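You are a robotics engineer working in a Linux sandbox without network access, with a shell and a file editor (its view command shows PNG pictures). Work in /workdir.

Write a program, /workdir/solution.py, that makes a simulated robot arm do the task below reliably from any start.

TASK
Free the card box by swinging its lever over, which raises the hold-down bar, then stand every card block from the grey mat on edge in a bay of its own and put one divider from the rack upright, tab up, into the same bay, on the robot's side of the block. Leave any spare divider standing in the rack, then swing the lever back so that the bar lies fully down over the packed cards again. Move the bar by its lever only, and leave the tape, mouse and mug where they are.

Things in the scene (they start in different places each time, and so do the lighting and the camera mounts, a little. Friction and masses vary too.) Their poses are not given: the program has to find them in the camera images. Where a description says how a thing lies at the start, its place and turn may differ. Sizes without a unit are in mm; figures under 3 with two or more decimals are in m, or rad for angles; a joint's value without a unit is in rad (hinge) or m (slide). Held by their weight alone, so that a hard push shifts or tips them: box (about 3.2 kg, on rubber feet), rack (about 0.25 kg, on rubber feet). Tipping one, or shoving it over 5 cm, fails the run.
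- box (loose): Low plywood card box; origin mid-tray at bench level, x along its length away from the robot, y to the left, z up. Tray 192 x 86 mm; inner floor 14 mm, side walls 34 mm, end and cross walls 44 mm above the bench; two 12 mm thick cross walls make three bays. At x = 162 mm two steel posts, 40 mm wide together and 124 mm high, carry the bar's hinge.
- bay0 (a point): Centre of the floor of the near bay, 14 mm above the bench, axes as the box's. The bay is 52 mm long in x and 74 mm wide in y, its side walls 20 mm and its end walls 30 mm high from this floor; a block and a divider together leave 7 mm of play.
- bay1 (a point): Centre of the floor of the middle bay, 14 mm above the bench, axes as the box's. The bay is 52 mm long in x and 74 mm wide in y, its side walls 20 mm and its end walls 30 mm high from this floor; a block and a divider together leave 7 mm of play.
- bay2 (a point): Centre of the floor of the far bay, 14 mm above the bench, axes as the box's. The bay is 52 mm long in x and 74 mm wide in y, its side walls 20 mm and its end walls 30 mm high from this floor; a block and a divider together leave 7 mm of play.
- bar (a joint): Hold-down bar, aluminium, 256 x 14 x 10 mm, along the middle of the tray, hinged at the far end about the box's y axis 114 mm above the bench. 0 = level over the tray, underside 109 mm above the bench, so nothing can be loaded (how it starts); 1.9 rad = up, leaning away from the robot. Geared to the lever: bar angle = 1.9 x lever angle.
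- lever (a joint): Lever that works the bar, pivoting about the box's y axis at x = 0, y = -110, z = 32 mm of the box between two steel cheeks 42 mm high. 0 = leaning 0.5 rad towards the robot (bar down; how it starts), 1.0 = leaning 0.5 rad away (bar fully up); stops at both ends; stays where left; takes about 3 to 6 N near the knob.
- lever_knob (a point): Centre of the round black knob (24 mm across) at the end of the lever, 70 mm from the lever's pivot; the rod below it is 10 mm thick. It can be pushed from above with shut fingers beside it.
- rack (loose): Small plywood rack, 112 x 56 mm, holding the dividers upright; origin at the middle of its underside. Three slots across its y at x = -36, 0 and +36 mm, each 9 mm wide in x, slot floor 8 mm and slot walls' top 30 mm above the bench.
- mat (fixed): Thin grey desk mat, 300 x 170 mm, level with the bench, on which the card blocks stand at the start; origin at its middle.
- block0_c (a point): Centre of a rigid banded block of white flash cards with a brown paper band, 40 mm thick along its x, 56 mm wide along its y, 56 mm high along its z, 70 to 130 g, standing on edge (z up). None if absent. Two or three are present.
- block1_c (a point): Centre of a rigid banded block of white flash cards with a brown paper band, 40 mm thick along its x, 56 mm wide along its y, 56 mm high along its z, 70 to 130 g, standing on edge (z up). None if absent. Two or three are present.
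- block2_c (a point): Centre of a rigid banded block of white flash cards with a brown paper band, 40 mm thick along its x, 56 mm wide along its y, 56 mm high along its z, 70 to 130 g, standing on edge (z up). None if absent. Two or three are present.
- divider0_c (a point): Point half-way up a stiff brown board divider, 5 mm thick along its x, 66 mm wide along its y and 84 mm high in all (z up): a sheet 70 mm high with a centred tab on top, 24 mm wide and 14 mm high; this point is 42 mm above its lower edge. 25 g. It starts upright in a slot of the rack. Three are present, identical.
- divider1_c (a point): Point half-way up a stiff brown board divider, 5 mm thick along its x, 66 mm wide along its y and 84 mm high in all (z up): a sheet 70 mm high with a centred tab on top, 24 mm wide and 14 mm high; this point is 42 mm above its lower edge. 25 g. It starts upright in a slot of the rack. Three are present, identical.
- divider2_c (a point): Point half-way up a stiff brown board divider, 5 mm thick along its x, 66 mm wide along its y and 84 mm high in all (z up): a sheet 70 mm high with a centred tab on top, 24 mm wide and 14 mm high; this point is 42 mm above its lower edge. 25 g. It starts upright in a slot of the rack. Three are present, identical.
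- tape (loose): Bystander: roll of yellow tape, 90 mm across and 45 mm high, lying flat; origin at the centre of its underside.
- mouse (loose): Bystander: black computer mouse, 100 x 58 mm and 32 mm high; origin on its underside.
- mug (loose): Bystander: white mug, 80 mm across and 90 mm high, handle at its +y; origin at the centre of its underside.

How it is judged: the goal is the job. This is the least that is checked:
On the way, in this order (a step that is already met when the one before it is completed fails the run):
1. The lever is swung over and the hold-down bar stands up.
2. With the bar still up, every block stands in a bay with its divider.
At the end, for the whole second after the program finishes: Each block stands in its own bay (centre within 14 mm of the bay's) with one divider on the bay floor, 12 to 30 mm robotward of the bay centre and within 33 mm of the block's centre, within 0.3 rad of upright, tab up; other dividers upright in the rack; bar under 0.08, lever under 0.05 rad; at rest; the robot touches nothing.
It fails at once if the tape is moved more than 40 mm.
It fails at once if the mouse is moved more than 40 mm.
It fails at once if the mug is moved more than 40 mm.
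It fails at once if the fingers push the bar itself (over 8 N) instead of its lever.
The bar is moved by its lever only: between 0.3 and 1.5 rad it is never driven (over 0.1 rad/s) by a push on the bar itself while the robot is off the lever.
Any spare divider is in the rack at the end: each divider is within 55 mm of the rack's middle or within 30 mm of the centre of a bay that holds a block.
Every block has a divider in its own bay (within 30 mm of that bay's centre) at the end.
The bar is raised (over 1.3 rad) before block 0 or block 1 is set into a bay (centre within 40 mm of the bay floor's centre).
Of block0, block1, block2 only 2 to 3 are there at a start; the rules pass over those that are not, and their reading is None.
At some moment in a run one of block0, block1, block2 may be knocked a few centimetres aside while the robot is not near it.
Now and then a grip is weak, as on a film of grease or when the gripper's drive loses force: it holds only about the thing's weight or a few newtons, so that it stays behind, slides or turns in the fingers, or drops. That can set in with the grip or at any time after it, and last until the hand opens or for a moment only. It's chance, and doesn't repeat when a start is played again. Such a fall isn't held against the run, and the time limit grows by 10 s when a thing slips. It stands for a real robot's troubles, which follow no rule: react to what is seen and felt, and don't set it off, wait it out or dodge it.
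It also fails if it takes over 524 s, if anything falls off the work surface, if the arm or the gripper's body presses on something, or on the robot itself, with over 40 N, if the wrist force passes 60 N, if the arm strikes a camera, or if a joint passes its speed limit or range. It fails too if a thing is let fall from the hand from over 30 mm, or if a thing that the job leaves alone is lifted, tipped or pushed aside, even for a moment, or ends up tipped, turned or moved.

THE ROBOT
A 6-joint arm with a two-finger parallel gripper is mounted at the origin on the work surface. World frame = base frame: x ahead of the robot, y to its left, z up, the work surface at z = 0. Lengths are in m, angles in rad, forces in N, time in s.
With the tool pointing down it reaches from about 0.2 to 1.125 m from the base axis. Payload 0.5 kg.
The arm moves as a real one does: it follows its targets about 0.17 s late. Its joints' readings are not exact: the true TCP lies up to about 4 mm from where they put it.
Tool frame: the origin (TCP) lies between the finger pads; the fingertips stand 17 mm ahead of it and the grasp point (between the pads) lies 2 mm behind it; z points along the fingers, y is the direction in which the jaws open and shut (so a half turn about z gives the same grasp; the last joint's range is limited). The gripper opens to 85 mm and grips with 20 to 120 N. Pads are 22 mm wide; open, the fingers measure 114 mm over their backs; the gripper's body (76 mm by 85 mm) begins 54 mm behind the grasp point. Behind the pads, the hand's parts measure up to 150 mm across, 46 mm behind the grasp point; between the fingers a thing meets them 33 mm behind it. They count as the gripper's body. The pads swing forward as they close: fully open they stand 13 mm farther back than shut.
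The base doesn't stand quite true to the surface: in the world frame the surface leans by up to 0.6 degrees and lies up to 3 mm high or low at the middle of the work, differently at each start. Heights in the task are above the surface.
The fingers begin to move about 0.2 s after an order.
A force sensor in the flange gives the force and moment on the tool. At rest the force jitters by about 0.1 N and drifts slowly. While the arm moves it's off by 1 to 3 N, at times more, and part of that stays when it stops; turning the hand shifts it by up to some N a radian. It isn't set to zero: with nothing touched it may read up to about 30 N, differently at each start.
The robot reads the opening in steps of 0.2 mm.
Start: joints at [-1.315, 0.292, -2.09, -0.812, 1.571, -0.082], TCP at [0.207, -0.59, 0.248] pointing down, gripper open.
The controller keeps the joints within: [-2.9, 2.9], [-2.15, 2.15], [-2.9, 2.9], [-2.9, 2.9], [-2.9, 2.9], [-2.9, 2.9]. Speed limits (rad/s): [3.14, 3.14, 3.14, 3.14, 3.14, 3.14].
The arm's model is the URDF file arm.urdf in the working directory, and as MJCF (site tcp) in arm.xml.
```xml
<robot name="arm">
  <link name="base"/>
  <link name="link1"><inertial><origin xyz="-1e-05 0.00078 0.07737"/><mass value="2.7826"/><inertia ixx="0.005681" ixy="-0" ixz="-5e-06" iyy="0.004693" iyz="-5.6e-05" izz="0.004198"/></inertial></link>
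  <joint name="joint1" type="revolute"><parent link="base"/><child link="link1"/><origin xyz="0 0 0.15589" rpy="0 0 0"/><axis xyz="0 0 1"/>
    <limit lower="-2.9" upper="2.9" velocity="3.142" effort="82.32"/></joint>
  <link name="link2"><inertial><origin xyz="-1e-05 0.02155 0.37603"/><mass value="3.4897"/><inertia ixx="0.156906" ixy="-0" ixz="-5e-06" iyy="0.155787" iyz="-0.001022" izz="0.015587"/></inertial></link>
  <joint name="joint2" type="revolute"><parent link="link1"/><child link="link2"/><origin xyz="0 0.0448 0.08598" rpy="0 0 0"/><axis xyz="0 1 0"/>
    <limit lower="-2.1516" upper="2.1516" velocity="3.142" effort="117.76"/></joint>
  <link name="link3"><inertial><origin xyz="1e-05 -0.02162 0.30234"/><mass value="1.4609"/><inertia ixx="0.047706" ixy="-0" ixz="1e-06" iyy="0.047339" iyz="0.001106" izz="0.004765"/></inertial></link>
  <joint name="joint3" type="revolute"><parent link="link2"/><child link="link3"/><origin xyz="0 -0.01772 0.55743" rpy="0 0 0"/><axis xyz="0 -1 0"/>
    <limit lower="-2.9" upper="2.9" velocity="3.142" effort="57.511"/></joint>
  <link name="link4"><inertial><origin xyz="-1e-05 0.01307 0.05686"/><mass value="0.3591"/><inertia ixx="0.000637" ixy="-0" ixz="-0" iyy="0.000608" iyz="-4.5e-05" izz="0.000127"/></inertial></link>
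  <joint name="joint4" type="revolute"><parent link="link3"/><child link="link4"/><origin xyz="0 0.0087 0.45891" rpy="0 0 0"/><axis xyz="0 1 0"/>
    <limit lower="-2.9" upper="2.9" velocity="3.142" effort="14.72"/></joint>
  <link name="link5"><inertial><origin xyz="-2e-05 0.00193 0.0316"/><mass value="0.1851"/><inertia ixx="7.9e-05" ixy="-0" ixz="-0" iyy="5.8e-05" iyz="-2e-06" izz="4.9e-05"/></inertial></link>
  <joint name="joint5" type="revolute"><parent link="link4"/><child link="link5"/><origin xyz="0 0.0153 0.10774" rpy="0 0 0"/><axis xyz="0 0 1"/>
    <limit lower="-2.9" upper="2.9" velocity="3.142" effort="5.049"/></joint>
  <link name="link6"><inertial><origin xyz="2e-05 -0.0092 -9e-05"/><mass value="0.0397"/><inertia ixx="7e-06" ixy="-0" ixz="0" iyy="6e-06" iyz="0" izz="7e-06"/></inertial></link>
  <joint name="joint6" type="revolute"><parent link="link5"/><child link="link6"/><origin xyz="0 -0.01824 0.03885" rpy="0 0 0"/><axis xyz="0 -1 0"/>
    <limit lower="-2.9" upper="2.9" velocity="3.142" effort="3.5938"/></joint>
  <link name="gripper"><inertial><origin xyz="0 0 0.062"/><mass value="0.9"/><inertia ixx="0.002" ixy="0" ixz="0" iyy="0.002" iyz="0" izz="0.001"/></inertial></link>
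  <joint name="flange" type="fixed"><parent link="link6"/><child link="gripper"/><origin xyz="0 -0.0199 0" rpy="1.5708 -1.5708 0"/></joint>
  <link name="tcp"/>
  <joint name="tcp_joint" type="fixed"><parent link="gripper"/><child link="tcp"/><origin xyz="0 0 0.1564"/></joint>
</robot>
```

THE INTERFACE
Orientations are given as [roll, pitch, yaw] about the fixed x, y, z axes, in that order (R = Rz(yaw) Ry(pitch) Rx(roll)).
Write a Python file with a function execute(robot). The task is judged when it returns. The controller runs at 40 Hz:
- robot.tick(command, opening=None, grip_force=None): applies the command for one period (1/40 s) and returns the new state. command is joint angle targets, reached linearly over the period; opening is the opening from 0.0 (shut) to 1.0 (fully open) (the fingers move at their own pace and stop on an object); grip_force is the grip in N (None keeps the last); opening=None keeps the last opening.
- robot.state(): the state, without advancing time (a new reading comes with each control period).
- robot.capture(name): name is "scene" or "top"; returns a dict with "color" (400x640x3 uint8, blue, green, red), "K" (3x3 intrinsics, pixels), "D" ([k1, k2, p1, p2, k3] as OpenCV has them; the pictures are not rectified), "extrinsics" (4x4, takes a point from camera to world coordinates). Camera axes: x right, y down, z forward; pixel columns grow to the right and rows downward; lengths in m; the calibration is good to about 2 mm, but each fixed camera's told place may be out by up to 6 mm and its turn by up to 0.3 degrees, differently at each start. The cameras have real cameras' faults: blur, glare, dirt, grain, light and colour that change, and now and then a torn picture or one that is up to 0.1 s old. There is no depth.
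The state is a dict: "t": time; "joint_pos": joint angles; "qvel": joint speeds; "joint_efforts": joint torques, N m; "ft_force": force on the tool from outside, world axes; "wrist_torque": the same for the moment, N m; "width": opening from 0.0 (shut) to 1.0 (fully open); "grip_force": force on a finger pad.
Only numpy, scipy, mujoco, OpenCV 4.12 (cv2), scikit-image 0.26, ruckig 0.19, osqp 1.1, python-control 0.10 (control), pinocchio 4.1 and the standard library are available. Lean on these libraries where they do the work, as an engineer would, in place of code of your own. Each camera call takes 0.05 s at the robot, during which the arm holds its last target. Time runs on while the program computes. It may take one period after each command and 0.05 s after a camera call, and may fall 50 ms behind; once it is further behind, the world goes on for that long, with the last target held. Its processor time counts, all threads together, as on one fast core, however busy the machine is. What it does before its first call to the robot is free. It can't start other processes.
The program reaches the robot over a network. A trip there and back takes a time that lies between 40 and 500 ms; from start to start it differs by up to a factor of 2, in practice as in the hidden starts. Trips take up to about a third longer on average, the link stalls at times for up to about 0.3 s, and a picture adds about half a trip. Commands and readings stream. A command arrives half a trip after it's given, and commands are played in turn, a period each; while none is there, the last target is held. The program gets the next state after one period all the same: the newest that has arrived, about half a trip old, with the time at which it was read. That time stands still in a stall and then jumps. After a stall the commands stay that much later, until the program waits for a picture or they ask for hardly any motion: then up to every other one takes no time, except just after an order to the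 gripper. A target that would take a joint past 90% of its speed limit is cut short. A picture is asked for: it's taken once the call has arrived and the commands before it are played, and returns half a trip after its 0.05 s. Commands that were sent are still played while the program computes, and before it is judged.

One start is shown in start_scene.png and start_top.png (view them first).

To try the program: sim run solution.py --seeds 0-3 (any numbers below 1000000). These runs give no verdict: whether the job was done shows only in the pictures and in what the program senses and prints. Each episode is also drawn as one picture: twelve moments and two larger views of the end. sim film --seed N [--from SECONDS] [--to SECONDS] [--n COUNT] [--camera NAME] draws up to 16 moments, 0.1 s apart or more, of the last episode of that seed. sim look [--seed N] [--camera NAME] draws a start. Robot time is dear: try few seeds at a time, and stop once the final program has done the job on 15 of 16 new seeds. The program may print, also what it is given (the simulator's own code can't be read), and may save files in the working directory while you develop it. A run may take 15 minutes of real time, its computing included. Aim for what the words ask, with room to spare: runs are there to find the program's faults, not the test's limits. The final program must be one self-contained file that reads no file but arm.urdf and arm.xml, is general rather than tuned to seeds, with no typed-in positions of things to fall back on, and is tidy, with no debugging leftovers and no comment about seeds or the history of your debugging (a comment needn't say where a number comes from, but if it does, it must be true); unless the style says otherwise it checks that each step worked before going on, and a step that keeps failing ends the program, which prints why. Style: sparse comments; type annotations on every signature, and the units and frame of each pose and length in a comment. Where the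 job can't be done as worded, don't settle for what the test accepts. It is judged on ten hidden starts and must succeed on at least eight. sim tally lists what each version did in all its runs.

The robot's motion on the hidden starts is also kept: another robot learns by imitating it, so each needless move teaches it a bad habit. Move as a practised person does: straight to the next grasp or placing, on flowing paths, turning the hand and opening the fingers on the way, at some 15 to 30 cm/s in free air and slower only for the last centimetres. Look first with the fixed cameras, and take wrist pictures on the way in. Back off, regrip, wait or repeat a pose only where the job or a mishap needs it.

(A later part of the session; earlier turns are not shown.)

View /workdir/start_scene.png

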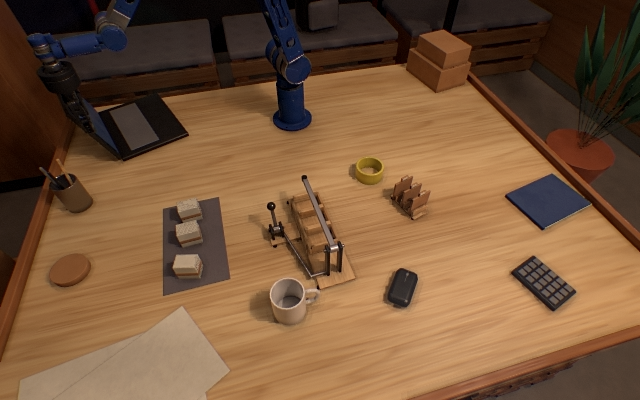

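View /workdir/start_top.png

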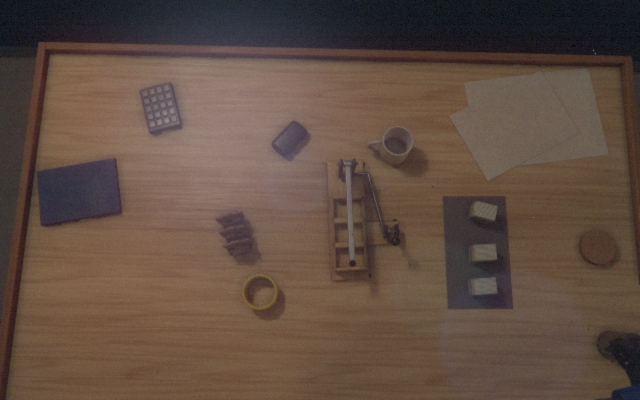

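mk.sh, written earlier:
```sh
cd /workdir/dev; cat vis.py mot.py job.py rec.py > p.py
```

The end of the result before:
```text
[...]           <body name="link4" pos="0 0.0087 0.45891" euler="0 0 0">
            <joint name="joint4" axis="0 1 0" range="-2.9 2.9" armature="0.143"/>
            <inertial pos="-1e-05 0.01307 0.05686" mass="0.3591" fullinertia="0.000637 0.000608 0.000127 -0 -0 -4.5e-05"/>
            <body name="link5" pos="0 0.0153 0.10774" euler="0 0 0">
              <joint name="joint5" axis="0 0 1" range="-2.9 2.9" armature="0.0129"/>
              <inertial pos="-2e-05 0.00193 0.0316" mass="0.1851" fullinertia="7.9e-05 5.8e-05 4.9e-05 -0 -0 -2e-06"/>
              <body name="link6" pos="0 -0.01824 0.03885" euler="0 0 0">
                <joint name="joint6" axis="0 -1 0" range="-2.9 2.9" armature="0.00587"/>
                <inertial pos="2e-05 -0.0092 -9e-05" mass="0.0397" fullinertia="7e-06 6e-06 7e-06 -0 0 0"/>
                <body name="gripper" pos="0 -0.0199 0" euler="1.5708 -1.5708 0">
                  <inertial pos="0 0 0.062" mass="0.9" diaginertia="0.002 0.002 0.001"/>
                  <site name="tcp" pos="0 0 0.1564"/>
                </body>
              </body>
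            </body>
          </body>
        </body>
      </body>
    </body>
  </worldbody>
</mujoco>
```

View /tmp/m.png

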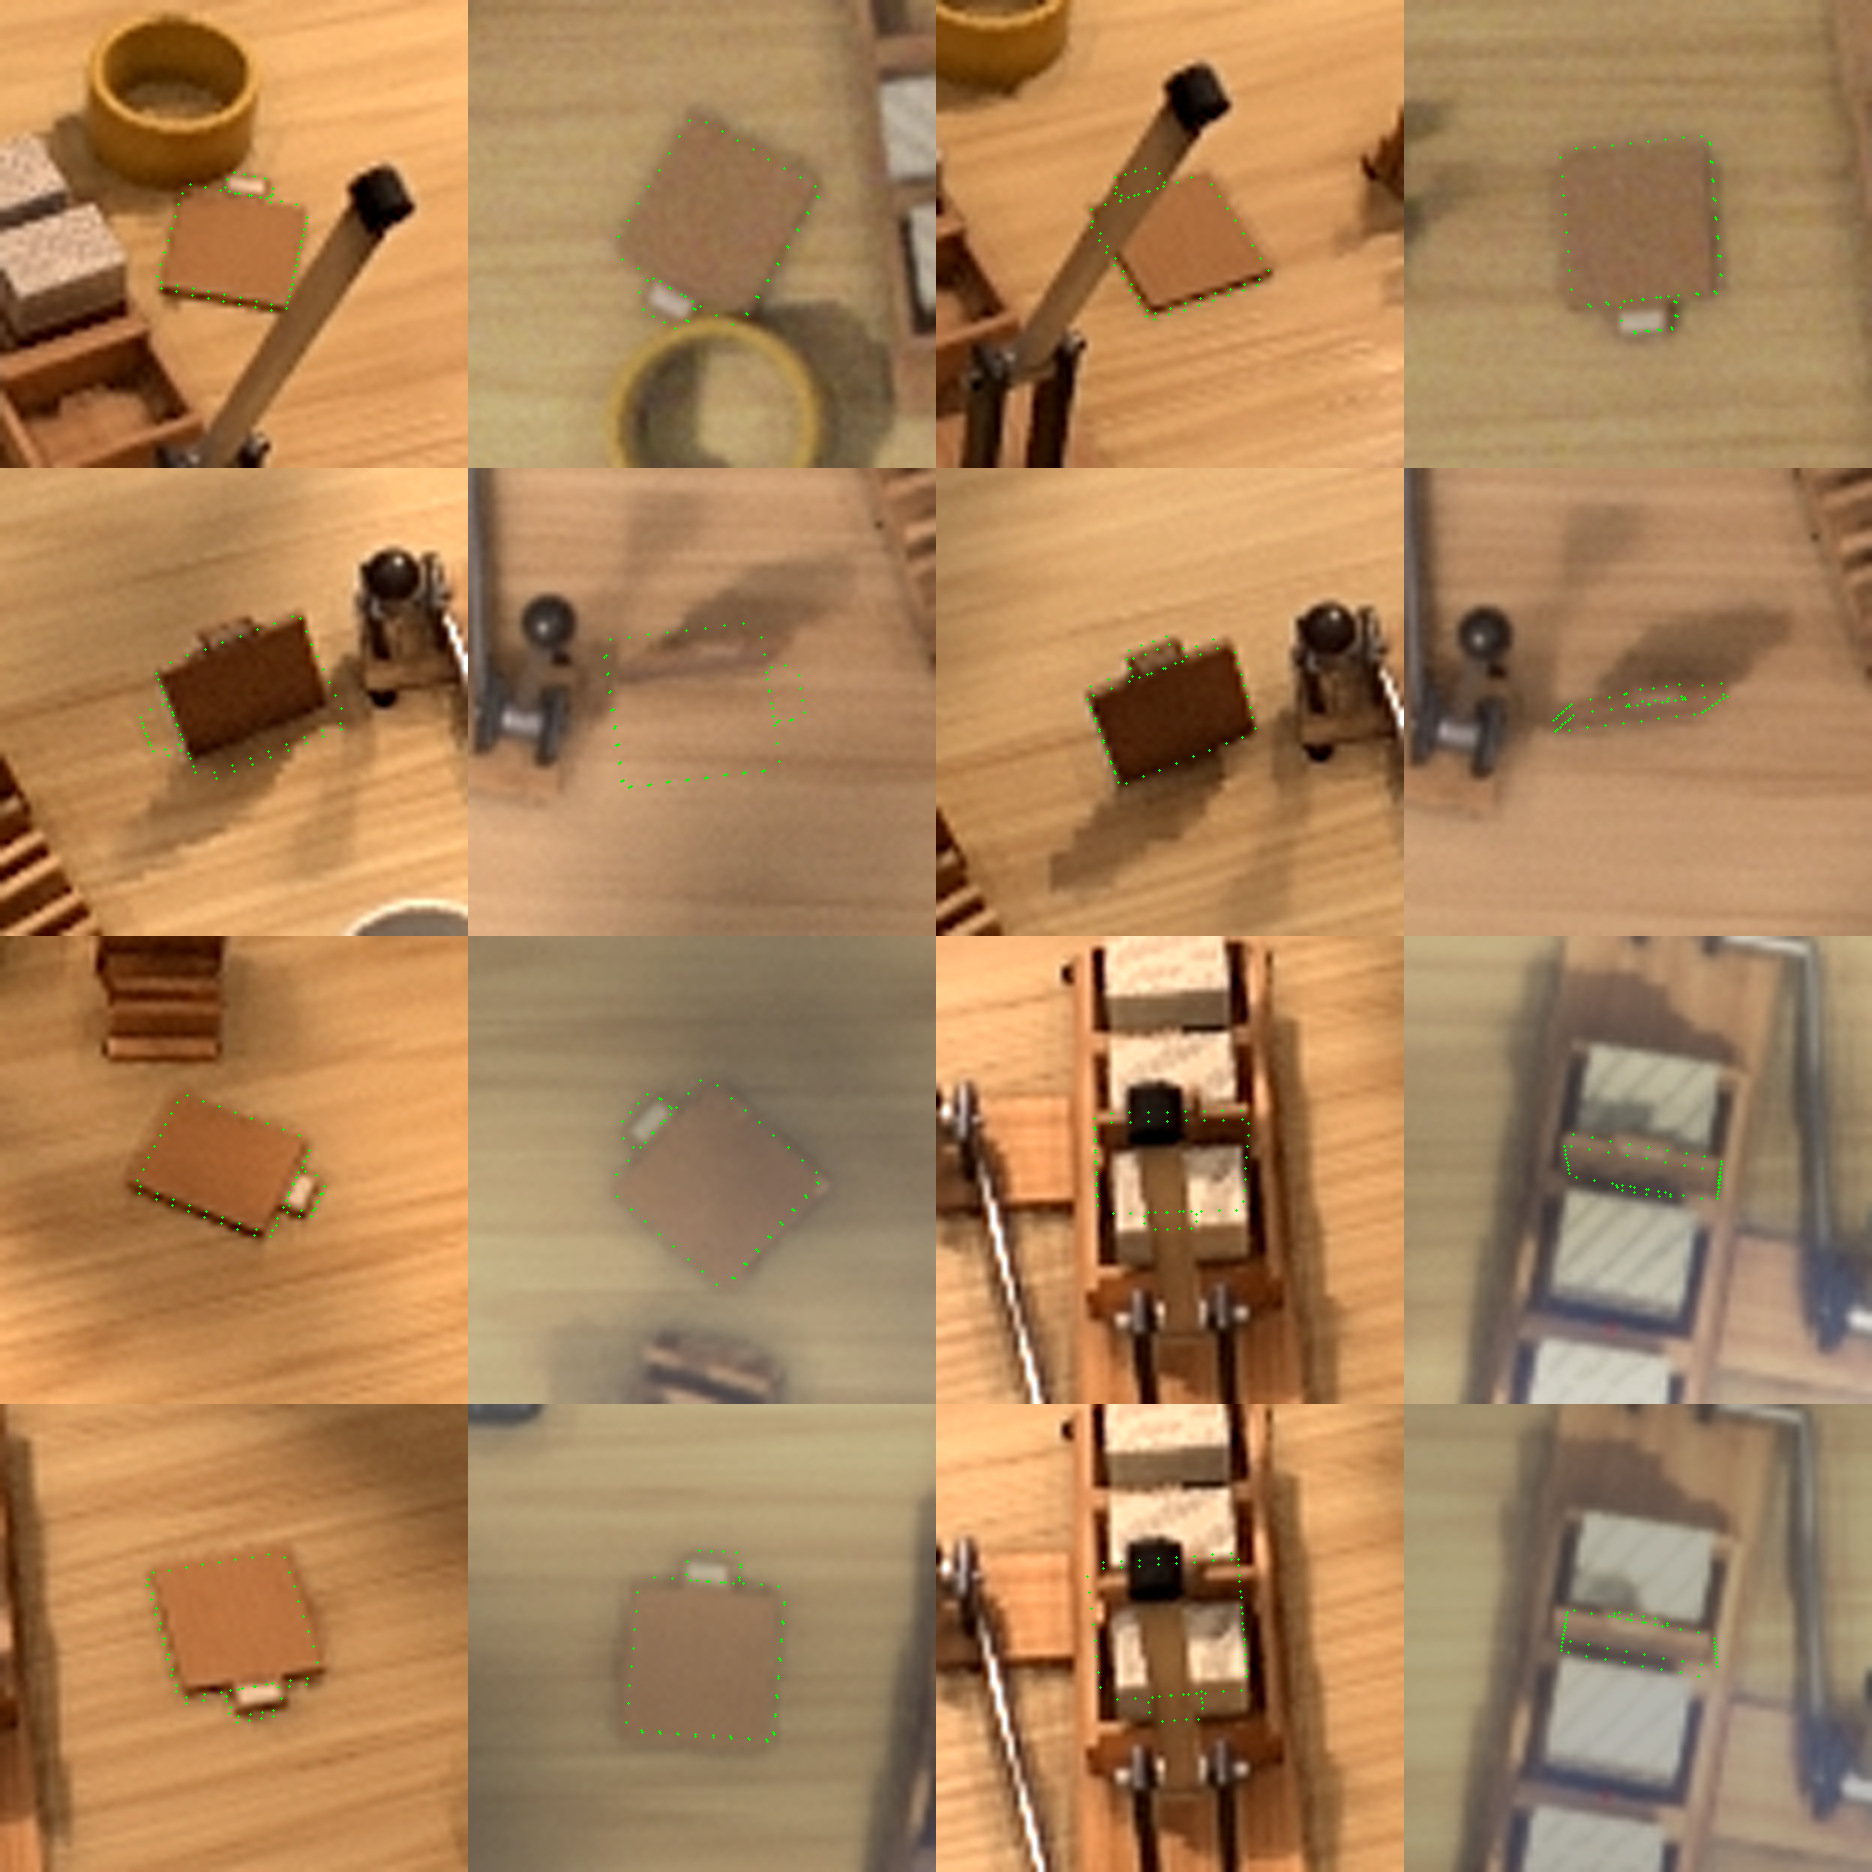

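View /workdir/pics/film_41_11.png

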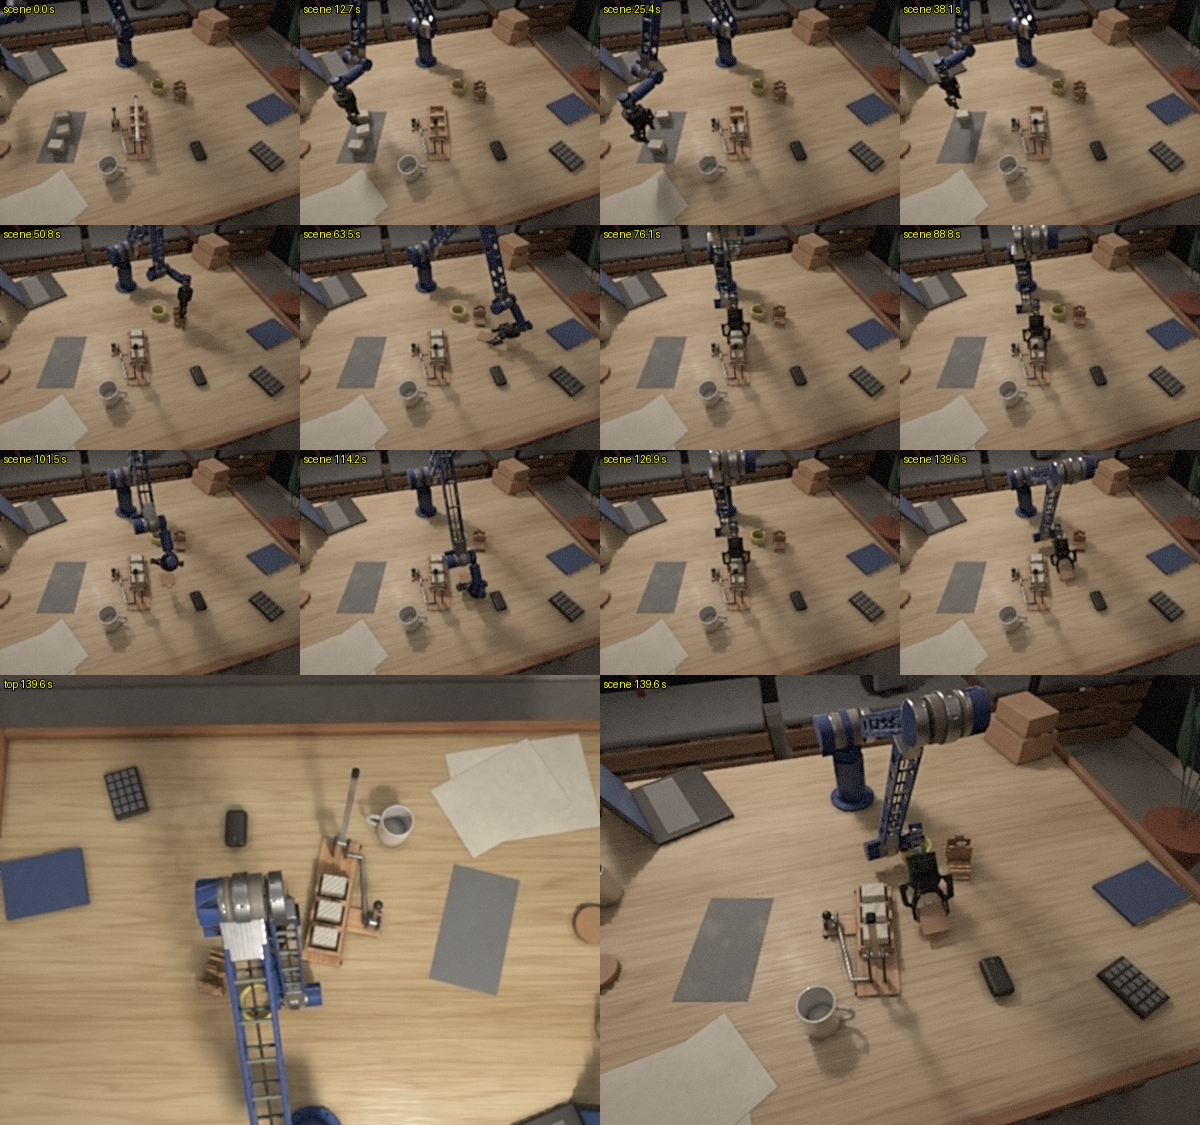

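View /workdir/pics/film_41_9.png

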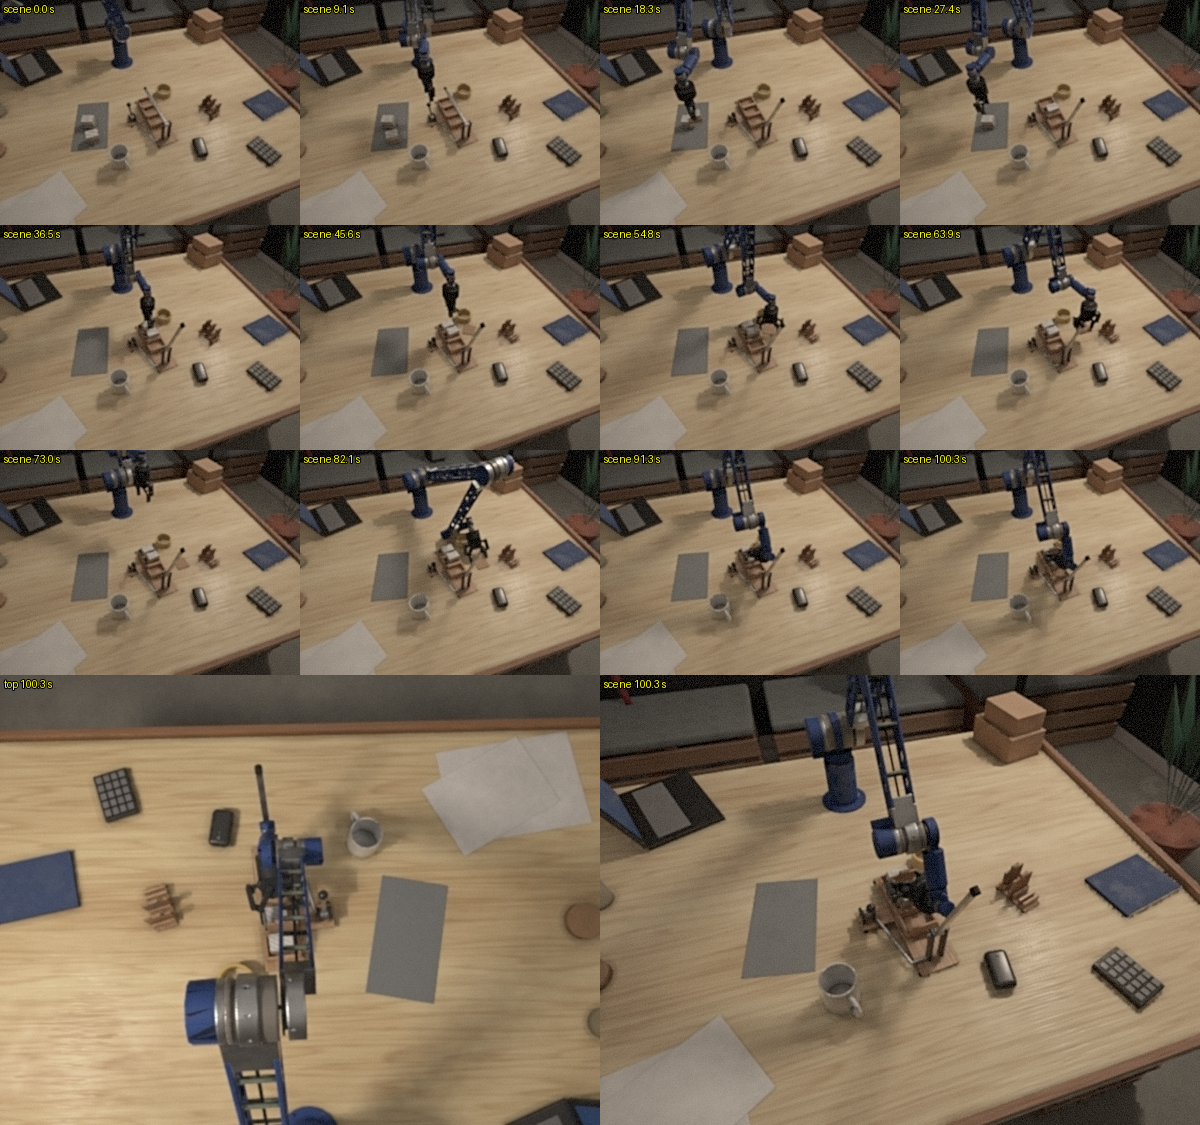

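```bash
cd /workdir/dev; cat > t22.py <<'E'
from t19 import *
for h in ('299822','ac7335'):
    T,C,D=pickle.load(open(f'dev/data/r_{h}.pkl','rb')); j,t,views,cs=job(h,D['finds'][-1]); a=j.arm
    for tt in ([83,93,100.4] if h=='299822' else [78,140]):
        s=min(T,key=lambda x:abs(x[2]['t']-tt)); a.forward(s[0]); P=local(a.bench,a.data.xanchor[3:6]); ax=a.data.xaxis[3]
        P=np.vstack([P[0]-.05*ax,P[0]+.05*ax,P])
        print(h,tt,[round(clearance(q[None],j.surroundings(t))*1e3) for q in P],P[:,2]*1e3)
h='e1a287';T,C,D=pickle.load(open(f'dev/data/r_{h}.pkl','rb')); F=D['finds'][0]; j,t,views,cs=job(h,F)
new=[v.since(j.first[n]) for n,v in zip(CAMERAS,views)]; near=area(pose(F['frame'][:3,3]),(-300,300),(-300,300))
for g in search(new,{70: [(0, -33, 0, 33)], 0: [(0, -33, 0, 33)]},np.arange(0,np.pi,.1),14,near):
    g=g@pose((0,0,.042)); f=fit(new,DIVIDER,g,flat(.004,.08),j.blockers(t),400)
    print(local(j.box,g[:3,3])*1e3,round(heading(g),2),round(f.score,1),local(j.box,f.frame[:3,3])*1e3,j.fits_in(t,g,.012),j.likeness(t,new,f,j.blockers(t)))
E
export OMP_NUM_THREADS=1; python t22.py
```

```text
299822 83 [52, 62, 45, 79, 93] [ 49.5  49.5  49.5 124.3 138.3]
299822 93 [167, 156, 156, 64, 42] [320.  320.  320.  235.2 193.4]
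299822 100.4 [130, 114, 114, 33, 17] [325.6 325.6 325.6 231.2 188.4]
ac7335 78 [131, 83, 120, 126, 130] [108.3 108.3 108.3 184.6 199.1]
ac7335 140 [66, 16, 21, 104, 126] [ 61.1  61.1  61.1 137.2 151.7]
[-19.1 -36.7  42. ] 1.4 20.7 [-17.3 -33.3  42. ] True 0.6899302662774103
[83.5  8.5 42. ] 1.4 1.1 [84.7 13.6 42. ] True 0.0026826190967827474
[50.4  6.7 42. ] 1.5 3.9 [51.  23.6 42. ] True 0.0
[ 51.8 -44.6  42. ] 1.4 22.6 [ 52.4 -39.9  42. ] True 0.19137978746474535
[112.8  -5.5  42. ] 1.4 3.6 [112.5  -5.6  42. ] True 0.011739243999000386
[  62.2 -179.5   42. ] 0.7 17.1 [  59.7 -174.9   42. ] True 10.16382388105072
[100.6 -46.6  42. ] 1.4 14.2 [101.2 -41.5  42. ] True 0.09076429507750407
[  2.5 -39.6  42. ] 1.3 19.9 [  3.2 -31.4  42. ] True 0.7344124388302217
[ 73.  -44.6  42. ] 1.4 14.4 [ 72.  -39.6  42. ] True 0.09485989589897954
[-52.2 -38.4  42. ] 1.4 18.8 [-50.9 -32.6  42. ] True 0.5731114139249195
[ 116.7 -305.    42. ] 0.4 10.7 [ 123.2 -300.3   42. ] True 3.814864952981484
[ 30.1 -41.7  42. ] 1.4 18.2 [ 31.7 -33.7  42. ] True 0.0
[-32.8  37.1  42. ] 1.5 14.5 [-31.9  29.6  42. ] True 0.0
[129.8 -60.6  42. ] 1.4 8.1 [130.2 -60.3  42. ] True 0.142609445770346
```

```bash
cd /workdir/dev; cat > e.py <<'E'
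from ed import F
F('vis.py').sub("TRAY = [cuboid((-96, 96), (-43, 43), (8, 14), weight=0.0)","TRAY = [cuboid((-96, 96), (-43, 43), (-20, 14), weight=0.0)").save()
m=F('mot.py')
m.between("    def follow(",None,'''    def follow(self, hands: Sequence[Array]) -> Array | None:
        """Points (m) of the wrist's links along a straight path through the poses; None if it meets a joint's limit."""
        joints, wrist = self.joints, []
        for start, end in zip([self.hand, *hands], hands):
            step = np.r_[(end - start)[:3, 3], cv2.Rodrigues(end[:3, :3] @ start[:3, :3].T)[0].ravel()]
            for share in np.linspace(0.2, 1, 5):
                joints = self.inverse(nudged(start, share * step), joints)
                if joints is None:
                    return None
                anchors, housing = self.data.xanchor, 50 * MM * self.data.xaxis[3]
                wrist.append([anchors[3] - housing, anchors[3] + housing, *anchors[3:].copy()])
        return local(self.bench, wrist)
''').save()
j=F('job.py')
j.sub('''        near = area(pose(mishap.frame[:3, 3]), (-300, 300), (-300, 300))
''','''        near = area(pose(mishap.frame[:3, 3]), (-300, 300), (-300, 300)) & ~area(self.box, (-125, 205), (-53, 53))
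''')
j.sub('''        ranked.append((self.likeness(thing, views, stayed, blockers), stayed))
''','''        expected = 2.5 if distance(mishap.frame, thing.frame) < MM else 1.0
        ranked.append((expected * self.likeness(thing, views, stayed, blockers), stayed))
''')
j.sub('''                    and self.arm.follow([plan.pick, place]) is not None):
                return plan
        return None
''','''                    and self.wrist_passes(plan.pick, place, others)):
                return plan
        return None

    def wrist_passes(self, pick: Array, place: Array, others: Sequence[Part]) -> bool:
        """Whether the wrist, which hangs low or far out when the hand leans, stays clear between two hand poses."""
        wrist = self.arm.follow([raised(pick, 0.1), pick, raised(pick, 0.12), raised(place, 0.1), place])
        if wrist is None:
            return False
        points = wrist[4:].reshape(-1, 3)
        return min(points[:, 2].min(), clearance(points, others)) > WRIST_RADIUS
''')
j.between("    def free_places(","        if plan is None:\n            raise",'''    def free_places(self, thing: Thing, target: Array) -> Iterator[list[Array]]:
        """Poses on roomy patches of the bench, nearest patch first, from which the thing can go to `target`."""
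        others = self.surroundings(thing)
        ways = [pose((0, 0, thing.half[0]), yaw, np.pi / 2) for yaw in (-0.7, 0.0, 0.7)]
        ways += [pose((0, 0, thing.half[2]))] * thing.is_block
        spots = [pose((x, y, 0)) for x in np.arange(0.32, 0.7, 0.05) for y in np.arange(-0.45, 0.46, 0.05)]
        for spot in sorted(spots, key=lambda spot: distance(spot, thing.frame)):
            if distance(spot, thing.frame) > 110 * MM and clearance(apply(spot, [[0, 0, 0.01]]), others) > 85 * MM:
                yield [spot @ way for way in ways if self.plan(replace(thing, frame=spot @ way), [target], True)]

    def choose(self, thing: Thing, target: Array) -> tuple[Plan, bool]:
        """A plan, and whether it takes the thing to its bay rather than out into the open first."""
        plan = self.plan(thing, [target], True)
        to_bay = plan is not None
        if not to_bay:
            plans = (self.plan(thing, places, False) for places in itertools.islice(self.free_places(thing, target), 10))
            plan = next(filter(None, plans), None)
''')
j.sub("has_slid = slid.score > 1.3 * firm.score + 1.5","has_slid = slid.seen > 8 and slid.score > 1.3 * firm.score + 1.5")
j.sub("MAX_TILT = 0.95  # rad, of the hand\n","MAX_TILT = 0.95  # rad, of the hand\nWRIST_RADIUS = 42 * MM\n")
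j.save()
F('vis.py').sub("Any, Callable, Sequence","Any, Callable, Iterator, Sequence").save()
E
python e.py; sh mk.sh; export OMP_NUM_THREADS=1; python t19.py d 299822 e1a287 ac7335
```

```text
299822 divider
    find divider [16.3, 14.4, 11.6, 12.6, 16.4, 14.2, 11.4, 12.5, 16.3, 14.1, 12.0, 12.2, 18.6, 14.2, 12.0, 12.2, 12.0, 13.0, 16.5, 14.3, 1.1] 0.51 52 [-31.6 120.5   2.5] [-100.    0.    0.]
  t 4.9 [-31.6 120.5   2.5] [-100.    0.    0.]
    the fingers have no room to take the divider where it lies
  tplan 19.8 bay 1
299822 divider
    find divider [16.1, 11.5, 12.1, 12.8, 16.0, 11.5, 12.0, 12.7, 15.9, 12.8, 12.0, 11.6, 15.3, 10.8, 12.3, 12.8, 15.9, 12.8, 12.2, 11.4, 0.3] 0.48 49 [ 51.3 144.7   2.5] [100.  -0.  -0.]
  t 3.9 [ 51.3 144.7   2.5] [100.  -0.  -0.]
    PLAN True False True 0.79 0.79 0.078 [12.1 -0.  18.5]
  tplan 0.0 bay 1
e1a287 divider
    find divider [28.2, 15.6, 22.9, 17.1, 11.3, 5.6, 0.0, 5.1, 7.0, 7.4, 6.9, 5.6, 10.2, 8.2, 11.1, 9.0, 10.1, 5.0, 12.6, 6.8, 7.4] 0.69 49 [  37.4 -183.7   42. ] [  0.   0. 100.]
  t 4.9 [  37.4 -183.7   42. ] [  0.   0. 100.]
  tplan 0.1 bay 0
e1a287 divider
    find divider [32.5, 16.2, 25.0, 17.9, 32.5, 16.3, 24.8, 17.7, 11.0, 5.7, 0.0, 4.8, 9.8, 7.2, 0.0, 6.9, 8.4, 8.7, 0.0, 9.5, 5.7] 0.76 49 [  22.7 -186.1   42. ] [  0.   0. 100.]
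  t 3.4 [  22.7 -186.1   42. ] [  0.   0. 100.]
  tplan 0.1 bay 0
ac7335 divider
    find divider [15.5, 9.5, 10.9, 11.6, 11.4, 15.5, 10.0, 10.9, 11.0, 11.6, 15.5, 9.5, 10.1, 10.9, 11.4, 15.4, 11.4, 15.4, 9.3, 10.8, 7.6] 0.42 56 [-55.8 267.1   2.5] [-100.    0.    0.]
  t 5.0 [-55.8 267.1   2.5] [-100.    0.    0.]
    PLAN True False True 0.79 0.79 0.078 [-12.1   0.   18.5]
  tplan 0.1 bay 2
ac7335 divider
    find divider [8.4, 4.8, 0.0, 3.9, 0.0, 0.0, 0.0, 0.0, 8.8, 4.7, 0.0, 1.7, 8.6, 7.5, 4.3, 7.9, 7.9, 3.5, 0.0, 4.9, 10.2] 0.46 36 [45.8 -2.2 58.1] [ 9. -5. 99.]
  t 3.6 [45.8 -2.2 58.1] [ 9.4 -5.3 99.4]
ac7335 divider
    find divider [8.4, 4.8, 5.3, 5.7, 5.3, 5.7, 10.4, 5.0, 5.3, 5.7, 10.2, 5.0, 5.3, 5.7, 9.8, 5.0, 5.2, 6.0, 9.7, 5.1, 0.0] 0.34 62 [ 52.7 146.9   2.5] [-100.   -0.   -0.]
  t 3.5 [ 52.7 146.9   2.5] [-100.   -0.   -0.]
    PLAN True False True 0.79 0.79 0.078 [-12.1   0.   18.5]
  tplan 0.0 bay 2
ac7335 divider
    find divider [11.5, 9.3, 0.0, 11.3, 8.1, 4.8, 0.0, 3.9, 0.0, 0.0, 0.0, 0.0, 4.7, 4.4, 0.0, 7.0, 7.6, 8.8, 6.9, 0.0, 20.8] 0.46 32 [44.6  1.6 56.8] [ -4.  -1. 100.]
  t 3.2 [44.6  1.6 56.8] [-3.8 -1.  99.9]
```

```bash
cd /workdir/dev; cat > t20.py <<'E'
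from t19 import *
T,C,D=pickle.load(open(f'dev/data/r_299822.pkl','rb')); F=D['finds'][0]
j,t,views,cs=job('299822',F); t.frame=D['looks'][F['look']]['found']
tg=j.box@pose((-.019,0,.056))
pl=list(itertools.islice(j.free_places(t,tg),4)); print([[(q[:2,3]*1e3,q[:2,2]) for q in x] for x in pl])
cl=p.clearance; fo=Arm.follow
def c2(a,b): r=cl(a,b); print(round(r*1e3,1),end=' '); return r
def f2(s,h): r=fo(s,h); print('follow',r is not None, [x[:3,2] for x in h[1::3]]); return r
p.clearance=c2; Arm.follow=f2
print(j.plan(t,next(filter(None,pl)),False))
E
OMP_NUM_THREADS=1 python t20.py | cut -c1-1500
```

```text
[[], [], [], []]
Traceback (most recent call last):
  File "/workdir/dev/t20.py", line 10, in <module>
    print(j.plan(t,next(filter(None,pl)),False))
                   ~~~~^^^^^^^^^^^^^^^^^
StopIteration
```

```bash
cd /workdir/dev; cat > t20.py <<'E'
from t19 import *
T,C,D=pickle.load(open(f'dev/data/r_299822.pkl','rb')); F=D['finds'][0]
j,t,views,cs=job('299822',F); t.frame=D['looks'][F['look']]['found']
tg=j.box@pose((-.019,0,.056))
print(j.box, [(b.frame[:3,3]*1e3,b.half*1e3) for b in j.bystanders])
cl=p.clearance; fo=Arm.follow
def c2(a,b): r=cl(a,b); print(round(r*1e3,1),end=' '); return r
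def f2(s,h): r=fo(s,h); print('follow',r is not None, [x[:3,2] for x in h[1::3]]); return r
p.clearance=c2; Arm.follow=f2
print(j.plan(replace(t,frame=pose((.42,.3,.0025),0,np.pi/2)),[tg],True))
E
OMP_NUM_THREADS=1 python t20.py | cut -c1-1500
```

```text
[[ 1.  -0.1  0.   0.5]
 [ 0.1  1.   0.   0.1]
 [ 0.   0.   1.   0. ]
 [ 0.   0.   0.   1. ]] [(array([ 717., -156.,   45.]), array([68., 68., 45.])), (array([375. , 168. ,  22.5]), array([48. , 48. , 22.5])), (array([870., 456.,  16.]), array([55., 55., 16.])), (array([765., 198.,  16.]), array([55., 55., 16.]))]
-1.0 -1.0 -2.0 -2.0 -1.0 -1.0 5.1 5.0 5.8 -17.0 5.1 5.0 5.8 -17.0 -1.0 -1.0 -2.0 -2.0 -2.0 -2.0 5.1 5.0 5.8 -17.0 5.1 5.0 5.8 -17.0 -1.0 -1.0 5.1 5.0 5.8 -8.6 5.1 5.0 5.8 -8.6 -2.0 -2.0 5.1 5.0 5.8 -8.6 5.1 5.0 5.8 -8.6 None
```

```bash
cd /workdir/dev; sed -i 's/pose((.42,.3,.0025)/pose((.47,.40,.0025)/' t20.py; OMP_NUM_THREADS=1 python t20.py | cut -c1-1500
```

```text
[[ 1.  -0.1  0.   0.5]
 [ 0.1  1.   0.   0.1]
 [ 0.   0.   1.   0. ]
 [ 0.   0.   0.   1. ]] [(array([ 717., -156.,   45.]), array([68., 68., 45.])), (array([375. , 168. ,  22.5]), array([48. , 48. , 22.5])), (array([870., 456.,  16.]), array([55., 55., 16.])), (array([765., 198.,  16.]), array([55., 55., 16.]))]
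-2.5 -2.5 -2.3 -2.3 -2.5 -2.5 -2.3 -2.3 -2.5 -2.5 -2.4 -2.4 -2.3 -2.3 -2.3 -2.3 -2.5 -2.5 -2.3 -2.3 -2.4 -2.4 -2.3 -2.3 None
```

```bash
cd /workdir/dev; sed -i '$d' t20.py; cat >> t20.py <<'E'
pl=Job.plan
def p2(s,t,*a): print('\nplan',t.frame[:3,3]*1e3,t.frame[:3,2]*10); return pl(s,t,*a)
Job.plan=p2
list(itertools.islice(j.free_places(t,tg),2))
E
OMP_NUM_THREADS=1 python t20.py | cut -c1-400
```

```text
[[ 1.  -0.1  0.   0.5]
 [ 0.1  1.   0.   0.1]
 [ 0.   0.   1.   0. ]
 [ 0.   0.   0.   1. ]] [(array([ 717., -156.,   45.]), array([68., 68., 45.])), (array([375. , 168. ,  22.5]), array([48. , 48. , 22.5])), (array([870., 456.,  16.]), array([55., 55., 16.])), (array([765., 198.,  16.]), array([55., 55., 16.]))]
34.2 8.1 84.6 34.9 53.7 -4.0 91.5 
plan [420.  300.    2.5] [ 7.6 -6.4  0. ]
10.5 11.0 14.1 10.0 follow False [array([ 0.5, -0.5,  0.7]), array([-0.7, -0.1,  0.7])]
10.5 11.0 14.1 10.0 follow False [array([ 0.5, -0.5,  0.7]), array([-0.7, -0.1,  0.7])]
10.5 10.5 11.1 -1.5 10.5 11.0 14.1 10.0 follow False [array([ 0.5, -0.5,  0.7]), array([0.7, 0.1, 0.7])]
11.7 12.3 15.7 10.0 follow False [array([ 0.5, -0.5,  0.7]), array([-0.7, -0.1,  0.7])]
10.5 10.5 11.1 -1.5 10.5 11.0 14.1 10.0 follow False [array([ 0.5, -0.5,  0.7]), array([0.7, 0.1, 0.7])]
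12.8 12.8 12.7 -17.0 11.7 12.3 15.7 10.0 follow False [array([ 0.5, -0.5,  0.7]), array([-0.7, -0.1,  0.7])]
10.5 10.5 11.1 3.3 follow False [array([ 0.5, -0.5,  0.7]), array([0.7, 0.1, 0.7])]
11.7 11.7 12.8 -1.5 12.8 12.8 12.7 -17.0 11.7 12.3 15.7 10.0 follow False [array([ 0.5, -0.5,  0.7]), array([0.7, 0.1, 0.7])]
10.5 10.5 11.1 3.3 follow False [array([ 0.5, -0.5,  0.7]), array([0.7, 0.1, 0.7])]
11.7 11.7 12.8 -1.5 12.8 12.8 12.7 -8.6 11.7 12.3 15.7 10.0 follow False [array([ 0.5, -0.5,  0.7]), array([0.7, 0.1, 0.7])]
13.9 14.0 13.9 -17.0 11.7 11.7 12.8 3.3 follow False [array([ 0.5, -0.5,  0.7]), array([0.7, 0.1, 0.7])]
12.8 12.8 12.7 -8.6 13.9 14.0 13.9 -17.0 11.7 11.7 12.8 3.3 follow False [array([ 0.5, -0.5,  0.7]), array([0.7, 0.1, 0.7])]
13.9 14.0 13.9 -8.6 13.9 14.0 13.9 -8.6 
plan [420.  300.    2.5] [10.  0.  0.]
-1.0 -1.0 -2.0 -2.0 -1.0 -1.0 5.1 5.0 5.8 -17.0 5.1 5.0 5.8 -17.0 -1.0 -1.0 -2.0 -2.0 -2.0 -2.0 5.1 5.0 5.8 -17.0 5.1 5.0 5.8 -17.0 -1.0 -1.0 5.1 5.0 5.8 -8.6 5.1 5.0 5.8 -8.6 -2.0 -2.0 5.1 5.0 5.8 -8.6 5.1 5.0 5.8 -8.6 
plan [420.  300.    2.5] [7.6 6.4 0. ]
-0.9 -0.9 -1.6 -1.6 -0.9 -0.9 -0.9 5.2 5.0 5.6 -17.0 -0.9 5.2 5.0 5.6 -17.0 -1.6 -1.6 -1.6 -1.6 -0.9 5.2 5.0 5.6 -17.0 -0.9 5.2 5.0 5.6 -8.6 5.2 5.0 5.6 -17.0 5.2 5.0 5.6 -8.6 -1.6 -1.6 5.2 5.0 5.6 -8.6 5.2 5.0 5.6 -8.6 -4.0 76.0 15.6 9.9 -4.0 19.4 -4.0 84.1 9.7 50.7 39.5 79.2 29.5 30.2 -4.0 39.1 86.9 
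plan [420.  350.    2.5] [ 7.6 -6.4  0. ]
-1.9 -1.9 7.9 2.1 -1.4 -1.9 -0.8 7.9 2.1 -1.4 -1.9 20.2 15.8 10.0 -17.0 -0.8 7.9 2.1 -1.4 9.0 3.2 -2.4 20.2 15.8 10.0 -17.0 -0.8 7.9 2.1 -1.4 9.0 3.2 -2.4 20.2 15.8 10.0 -8.6 -0.8 20.2 16.8 11.0 -17.0 9.0 3.2 -2.4 20.2 15.8 10.0 -8.6 20.2 16.8 11.0 -17.0 9.0 3.2 -2.4 20.2 16.8 11.0 -8.6 20.2 16.8 11.0 -8.6 
plan [420.  350.    2.5] [10.  0.  0.]
-2.2 -2.2 -2.0 -2.0 -2.2 -2.2 1.7 1.7 -2.2 -2.2 -2.0 -2.0 -2.0 -2.0 1.7 1.7 -2.2 -2.2 1.7 1.7 -2.0 -2.0 1.7 1.7 
plan [420.  350.    2.5] [7.6 6.4 0. ]
-1.9 -1.9 -1.9 -1.9 -1.5 -1.9 -1.5 3.8 4.4 9.4 -17.0 -1.9 3.8 4.4 9.4 -17.0 -1.9 -1.9 -1.9 -1.9 -1.5 3.8 4.4 9.4 -17.0 -1.5 3.8 4.4 9.4 -8.6 3.8 4.4 9.4 -17.0 3.8 4.4 9.4 -8.6 -1.9 -1.9 3.8 4.4 9.4 -8.6 3.8 4.4 9.4 -8.6
```

```bash
cd /workdir/dev; sed -i '/^pl=Job.plan/,$d' t20.py; cat >> t20.py <<'E'
iv=Arm.inverse
def i2(s,h,q):
    r=iv(s,h,q)
    if r is None: print('FAIL',q,s.data.qpos,h[:3,3]*1e3)
    return r
Arm.inverse=i2
print(j.arm.joints,j.arm.hand)
print(j.plan(replace(t,frame=pose((.42,.3,.0025),-.7,np.pi/2)),[tg],True))
E
OMP_NUM_THREADS=1 python t20.py | cut -c1-200|head -20
```

```text
[[ 1.  -0.1  0.   0.5]
 [ 0.1  1.   0.   0.1]
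 [ 0.   0.   1.   0. ]
 [ 0.   0.   0.   1. ]] [(array([ 717., -156.,   45.]), array([68., 68., 45.])), (array([375. , 168. ,  22.5]), array([48. , 48. , 22.5])), (array([870., 456.,  16.]), array([55., 55., 16.])), (array(
[-0.1 -0.4 -2.7 -0.8  1.6  1.4] [[ 1.  -0.1 -0.   0.3]
 [ 0.1  1.   0.   0. ]
 [ 0.  -0.   1.   0.2]
 [ 0.   0.   0.   1. ]]
10.5 11.0 14.1 10.0 FAIL [-0.   0.9 -2.7 -2.8  1.7 -0.1] [-0.   1.  -2.7 -2.9  1.7 -0.1] [468.6  55.6 134.5]
follow False [array([ 0.5, -0.5,  0.7]), array([-0.7, -0.1,  0.7])]
10.5 11.0 14.1 10.0 FAIL [ 0.2  0.  -2.5 -0.6  1.6  2.5] [ 0.2  0.2 -2.4 -0.5  1.8  3. ] [364.  185.1 164.8]
follow False [array([ 0.5, -0.5,  0.7]), array([-0.7, -0.1,  0.7])]
10.5 10.5 11.1 -1.5 10.5 11.0 14.1 10.0 FAIL [ 0.1  0.4 -2.1 -0.2  1.6  2.6] [ 0.   0.4 -2.  -0.   1.5  3.1] [492.6  58.2 174.5]
follow False [array([ 0.5, -0.5,  0.7]), array([0.7, 0.1, 0.7])]
11.7 12.3 15.7 10.0 FAIL [-0.   0.9 -2.7 -2.8  1.7 -0.1] [-0.   1.  -2.7 -2.9  1.7 -0.1] [468.6  55.6 134.5]
follow False [array([ 0.5, -0.5,  0.7]), array([-0.7, -0.1,  0.7])]
10.5 10.5 11.1 -1.5 10.5 11.0 14.1 10.0 FAIL [ 0.2  0.  -2.5 -0.6  1.6  2.5] [ 0.2  0.2 -2.4 -0.5  1.8  3. ] [364.  185.1 164.8]
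follow False [array([ 0.5, -0.5,  0.7]), array([0.7, 0.1, 0.7])]
12.8 12.8 12.7 -17.0 11.7 12.3 15.7 10.0 FAIL [ 0.2  0.  -2.5 -0.6  1.6  2.5] [ 0.2  0.2 -2.4 -0.5  1.8  3. ] [364.  185.1 164.8]
follow False [array([ 0.5, -0.5,  0.7]), array([-0.7, -0.1,  0.7])]
```

```bash
cd /workdir/dev; cat > e.py <<'E'
from ed import F
j=F('job.py')
j.between("@dataclass\nclass Plan:","class Job:",'''@dataclass(eq=False)
class Grasp:
    pick: Array  # hand pose
    standing: Array  # the thing's pose, turned so that z is the side that is to be up
    width: float  # m, of the thing between the pads
    gap: float  # m, on the way in
    across: bool  # gripped across its thickness, which centres it along the bays
    on_bench: bool  # the fingertips have to go down to the bench
    cost: float


@dataclass(eq=False)
class Plan(Grasp):
    held: Array  # the thing's pose in the hand frame
    rest: Array  # the thing's pose when put down

    @property
    def place(self) -> Array:
        """The hand's pose when the thing is put down."""
        return self.rest @ np.linalg.inv(self.held)


''')
j.between("    def plan(self","    def wrist_passes",'''    def grasps(self, thing: Thing) -> Iterator[Grasp]:
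        hand, level = self.arm.hand, thing.on_bench
        for across, lean, roll in itertools.product((True, False), range(-8, 8), range(4 if thing.is_block else 1)):
            standing = thing.frame @ pose(roll=roll * np.pi / 2)
            turn = pose(yaw=0.0 if across else np.pi / 2, roll=lean * np.pi / 8)
            if tilt(standing @ turn) > MAX_TILT:
                continue
            width = 2 * thing.half[0 if across else 1]
            heights = (18, 8, 0) if thing.is_block else (32,) if across else (18, 0, -25)  # mm above its centre
            plays = (12, 7) if not across else (18, 10) if thing.is_block else (23, 12)  # mm
            fingers = corners(hand_parts(width)[4:])
            for (rank, height), swap in itertools.product(enumerate(heights), (np.eye(4), HALF_TURN)):
                pick = shifted(shifted(standing, z=height) @ turn @ swap, z=8 - pad_setback(width) / MM)
                tips = apply(pick, fingers)[:, 2].min()
                on_bench = tips < 4 * MM
                if on_bench and (thing.is_block or not level):
                    continue
                pick = raised(pick, 0.7 * MM - tips if on_bench else 0.0)
                cost = tilt(pick) + 0.4 * (not across) + 2.0 * (roll > 0) + 0.2 * rank + 0.1 * angle(hand, pick)
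                for narrow, play in enumerate(plays):
                    yield Grasp(pick, standing, width, width + play * MM, across, on_bench, cost + 0.3 * narrow)

    def plan(self, thing: Thing, targets: Sequence[Array], to_bay: bool) -> Plan | None:
        """The least tilted grasp that is free both where the thing is and at one of the target poses."""
        others = self.surroundings(thing)

        @functools.cache
        def free(grasp: Grasp) -> bool:
            points = skin(hand_parts(grasp.gap))
            return all(clearance(apply(shifted(grasp.pick, z=back), points), others) > 2 * MM for back in (0, 15, 30))

        options = []
        for grasp, target, flip in itertools.product(self.grasps(thing), targets, (np.eye(4), HALF_TURN)):
            motion = target @ flip @ np.linalg.inv(grasp.standing)
            place = motion @ grasp.pick
            # Held by its edges, a divider is only known well enough to be stood up if it was lying flat.
            vague = tilt(target) < 0.1 and not (grasp.across or thing.is_block or thing.on_bench)
            towards_bar = to_bay and place[:3, 2] @ self.box[:3, 0] > 0.45
            if tilt(place) < MAX_TILT and not (vague or towards_bar):
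                options.append((grasp.cost + tilt(place) + 0.3 * angle(grasp.pick, place), grasp, motion))
        for _, grasp, motion in sorted(options, key=lambda option: option[0]):
            if not free(grasp):
                continue
            plan = Plan(**vars(grasp), held=np.linalg.solve(grasp.pick, thing.frame), rest=motion @ thing.frame)
            points = skin(hand_parts(plan.width + 10 * MM))
            lift = max(0.0, 3 * MM - apply(plan.place, points)[:, 2].min())
            plan.rest = raised(plan.rest, lift)
            if (lift < 20 * MM and clearance(apply(plan.place, points), others) > 1.5 * MM
                    and self.wrist_passes(plan.pick, plan.place, others)):
                return plan
        return None

''')
j.between("    def free_places(","        if plan is None:\n            raise",'''    def free_spots(self, thing: Thing) -> list[Array]:
        """Poses of a few roomy patches of the bench, nearest first."""
        others, found = self.surroundings(thing), []
        spots = [pose((x, y, 0)) for x in np.arange(0.35, 0.7, 0.03) for y in np.arange(-0.45, 0.46, 0.03)]
        for spot in sorted(spots, key=lambda spot: distance(spot, thing.frame)):
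            if (all(distance(spot, other) > 90 * MM for other in found)
                    and clearance(apply(spot, [[0, 0, 0.01], [0, 0, 0.12]]), others) > 90 * MM):
                found.append(spot)
            if len(found) == 4:
                break
        return found

    def choose(self, thing: Thing, target: Array) -> tuple[Plan, bool]:
        """A plan, and whether it takes the thing to its bay rather than out into the open first."""
        plan = self.plan(thing, [target], True)
        to_bay = plan is not None
        if not to_bay:
            standing = [pose((0, 0, thing.half[2]), yaw) for yaw in (-0.8, 0.0, 0.8)]
            lying = [pose((0, 0, thing.half[0]), yaw, np.pi / 2) for yaw in (-0.8, 0.0, 0.8)]
            plans = (self.plan(thing, [spot @ way for way in ways], False)
                     for ways, spot in itertools.product((standing, lying), self.free_spots(thing)))
            plan = next(filter(None, plans), None)
''')
j.sub("        place = plan.rest @ np.linalg.inv(plan.held)\n        ways = [Way(raised(pose(x * MM * self.box[:3, 0]) @ place,","        ways = [Way(raised(pose(x * MM * self.box[:3, 0]) @ plan.place,")
j.sub("[(0, 12, 0.06), (0, 3, CREEP)]","[(0, 9, 0.06), (0, -3, 0.005)]")
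j.sub("                raise Dropped(plan.rest)","                thing.frame = levelled(plan.rest, thing.half)\n                raise Dropped(thing.frame)")
j.sub('''            vague = tilt(target) < 0.1 and not (grasp.across or thing.is_block or thing.on_bench)''','''            vague = tilt(target) < 0.1 and not (grasp.across or known)''')
j.sub('''        others = self.surroundings(thing)

        @functools''','''        others, known = self.surroundings(thing), thing.is_block or thing.on_bench

        @functools''')
j.sub("log('PLAN',to_bay,","log('PLAN',to_bay,local(self.box,plan.rest[:3,3])*1e3,")
j.save()
F('vis.py').sub("import itertools","import functools\nimport itertools").save()
E
python e.py; sh mk.sh; export OMP_NUM_THREADS=1; python t19.py db 299822 e1a287 ac7335 | grep -v find; python t16.py | grep -v survey
```

```text
299822 divider
  t 4.6 [-31.6 120.5   2.5] [-100.    0.    0.]
    PLAN False [ 46.7 146.8   2.5] False True 0.39 0.39 0.078 [-10.4  -0.   -0.2]
  tplan 0.6 bay 1
299822 divider
  t 3.3 [ 51.3 144.7   2.5] [100.  -0.  -0.]
    PLAN False [ 46.7 146.8  42. ] False True 0.79 0.79 0.078 [12.1 -0.  18.5]
  tplan 0.5 bay 1
e1a287 divider
  t 5.2 [  37.4 -183.7   42. ] [  0.   0. 100.]
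  tplan 0.0 bay 0
e1a287 divider
  t 3.8 [  22.7 -186.1   42. ] [  0.   0. 100.]
  tplan 0.0 bay 0
ac7335 divider
  t 5.0 [-55.8 267.1   2.5] [-100.    0.    0.]
    PLAN True [45.  0. 56.] False True 0.79 0.79 0.078 [-12.1   0.   18.5]
  tplan 0.1 bay 2
ac7335 divider
  t 3.7 [45.8 -2.2 58.1] [ 9.4 -5.3 99.4]
ac7335 divider
  t 3.7 [ 52.7 146.9   2.5] [-100.   -0.   -0.]
    PLAN True [45. -0. 56.] False True 0.79 0.79 0.078 [-12.1   0.   18.5]
  tplan 0.1 bay 2
ac7335 divider
  t 3.5 [44.6  1.6 56.8] [-3.8 -1.  99.9]
Traceback (most recent call last):
  File "/workdir/dev/t16.py", line 15, in <module>
    b=j.next_block(); t=time.process_time(); pl,tb=j.choose(b,j.box@pose((BAY_X[bay]+.006,0,.042))); ts.append(time.process_time()-t)
  File "/workdir/dev/p.py", line 1431, in next_block
    return min((b for b in self.blocks if b.bay is None), key=lambda b: (-b.tries, distance(b.frame, self.arm.hand)))
  File "/workdir/dev/p.py", line 1431, in <lambda>
    return min((b for b in self.blocks if b.bay is None), key=lambda b: (-b.tries, distance(b.frame, self.arm.hand)))
                                                                                                     ^^^^^^^^^^^^^
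  File "/workdir/dev/p.py", line 712, in hand
    return self.forward(self.joints)
           ~~~~~~~~~~~~^^^^^^^^^^^^^
  File "/workdir/dev/p.py", line 715, in forward
    self.data.qpos[:] = joints
    ~~~~~~~~~~~~~~^^^
ValueError: could not broadcast input array from shape (5,5,3) into shape (6,)
```

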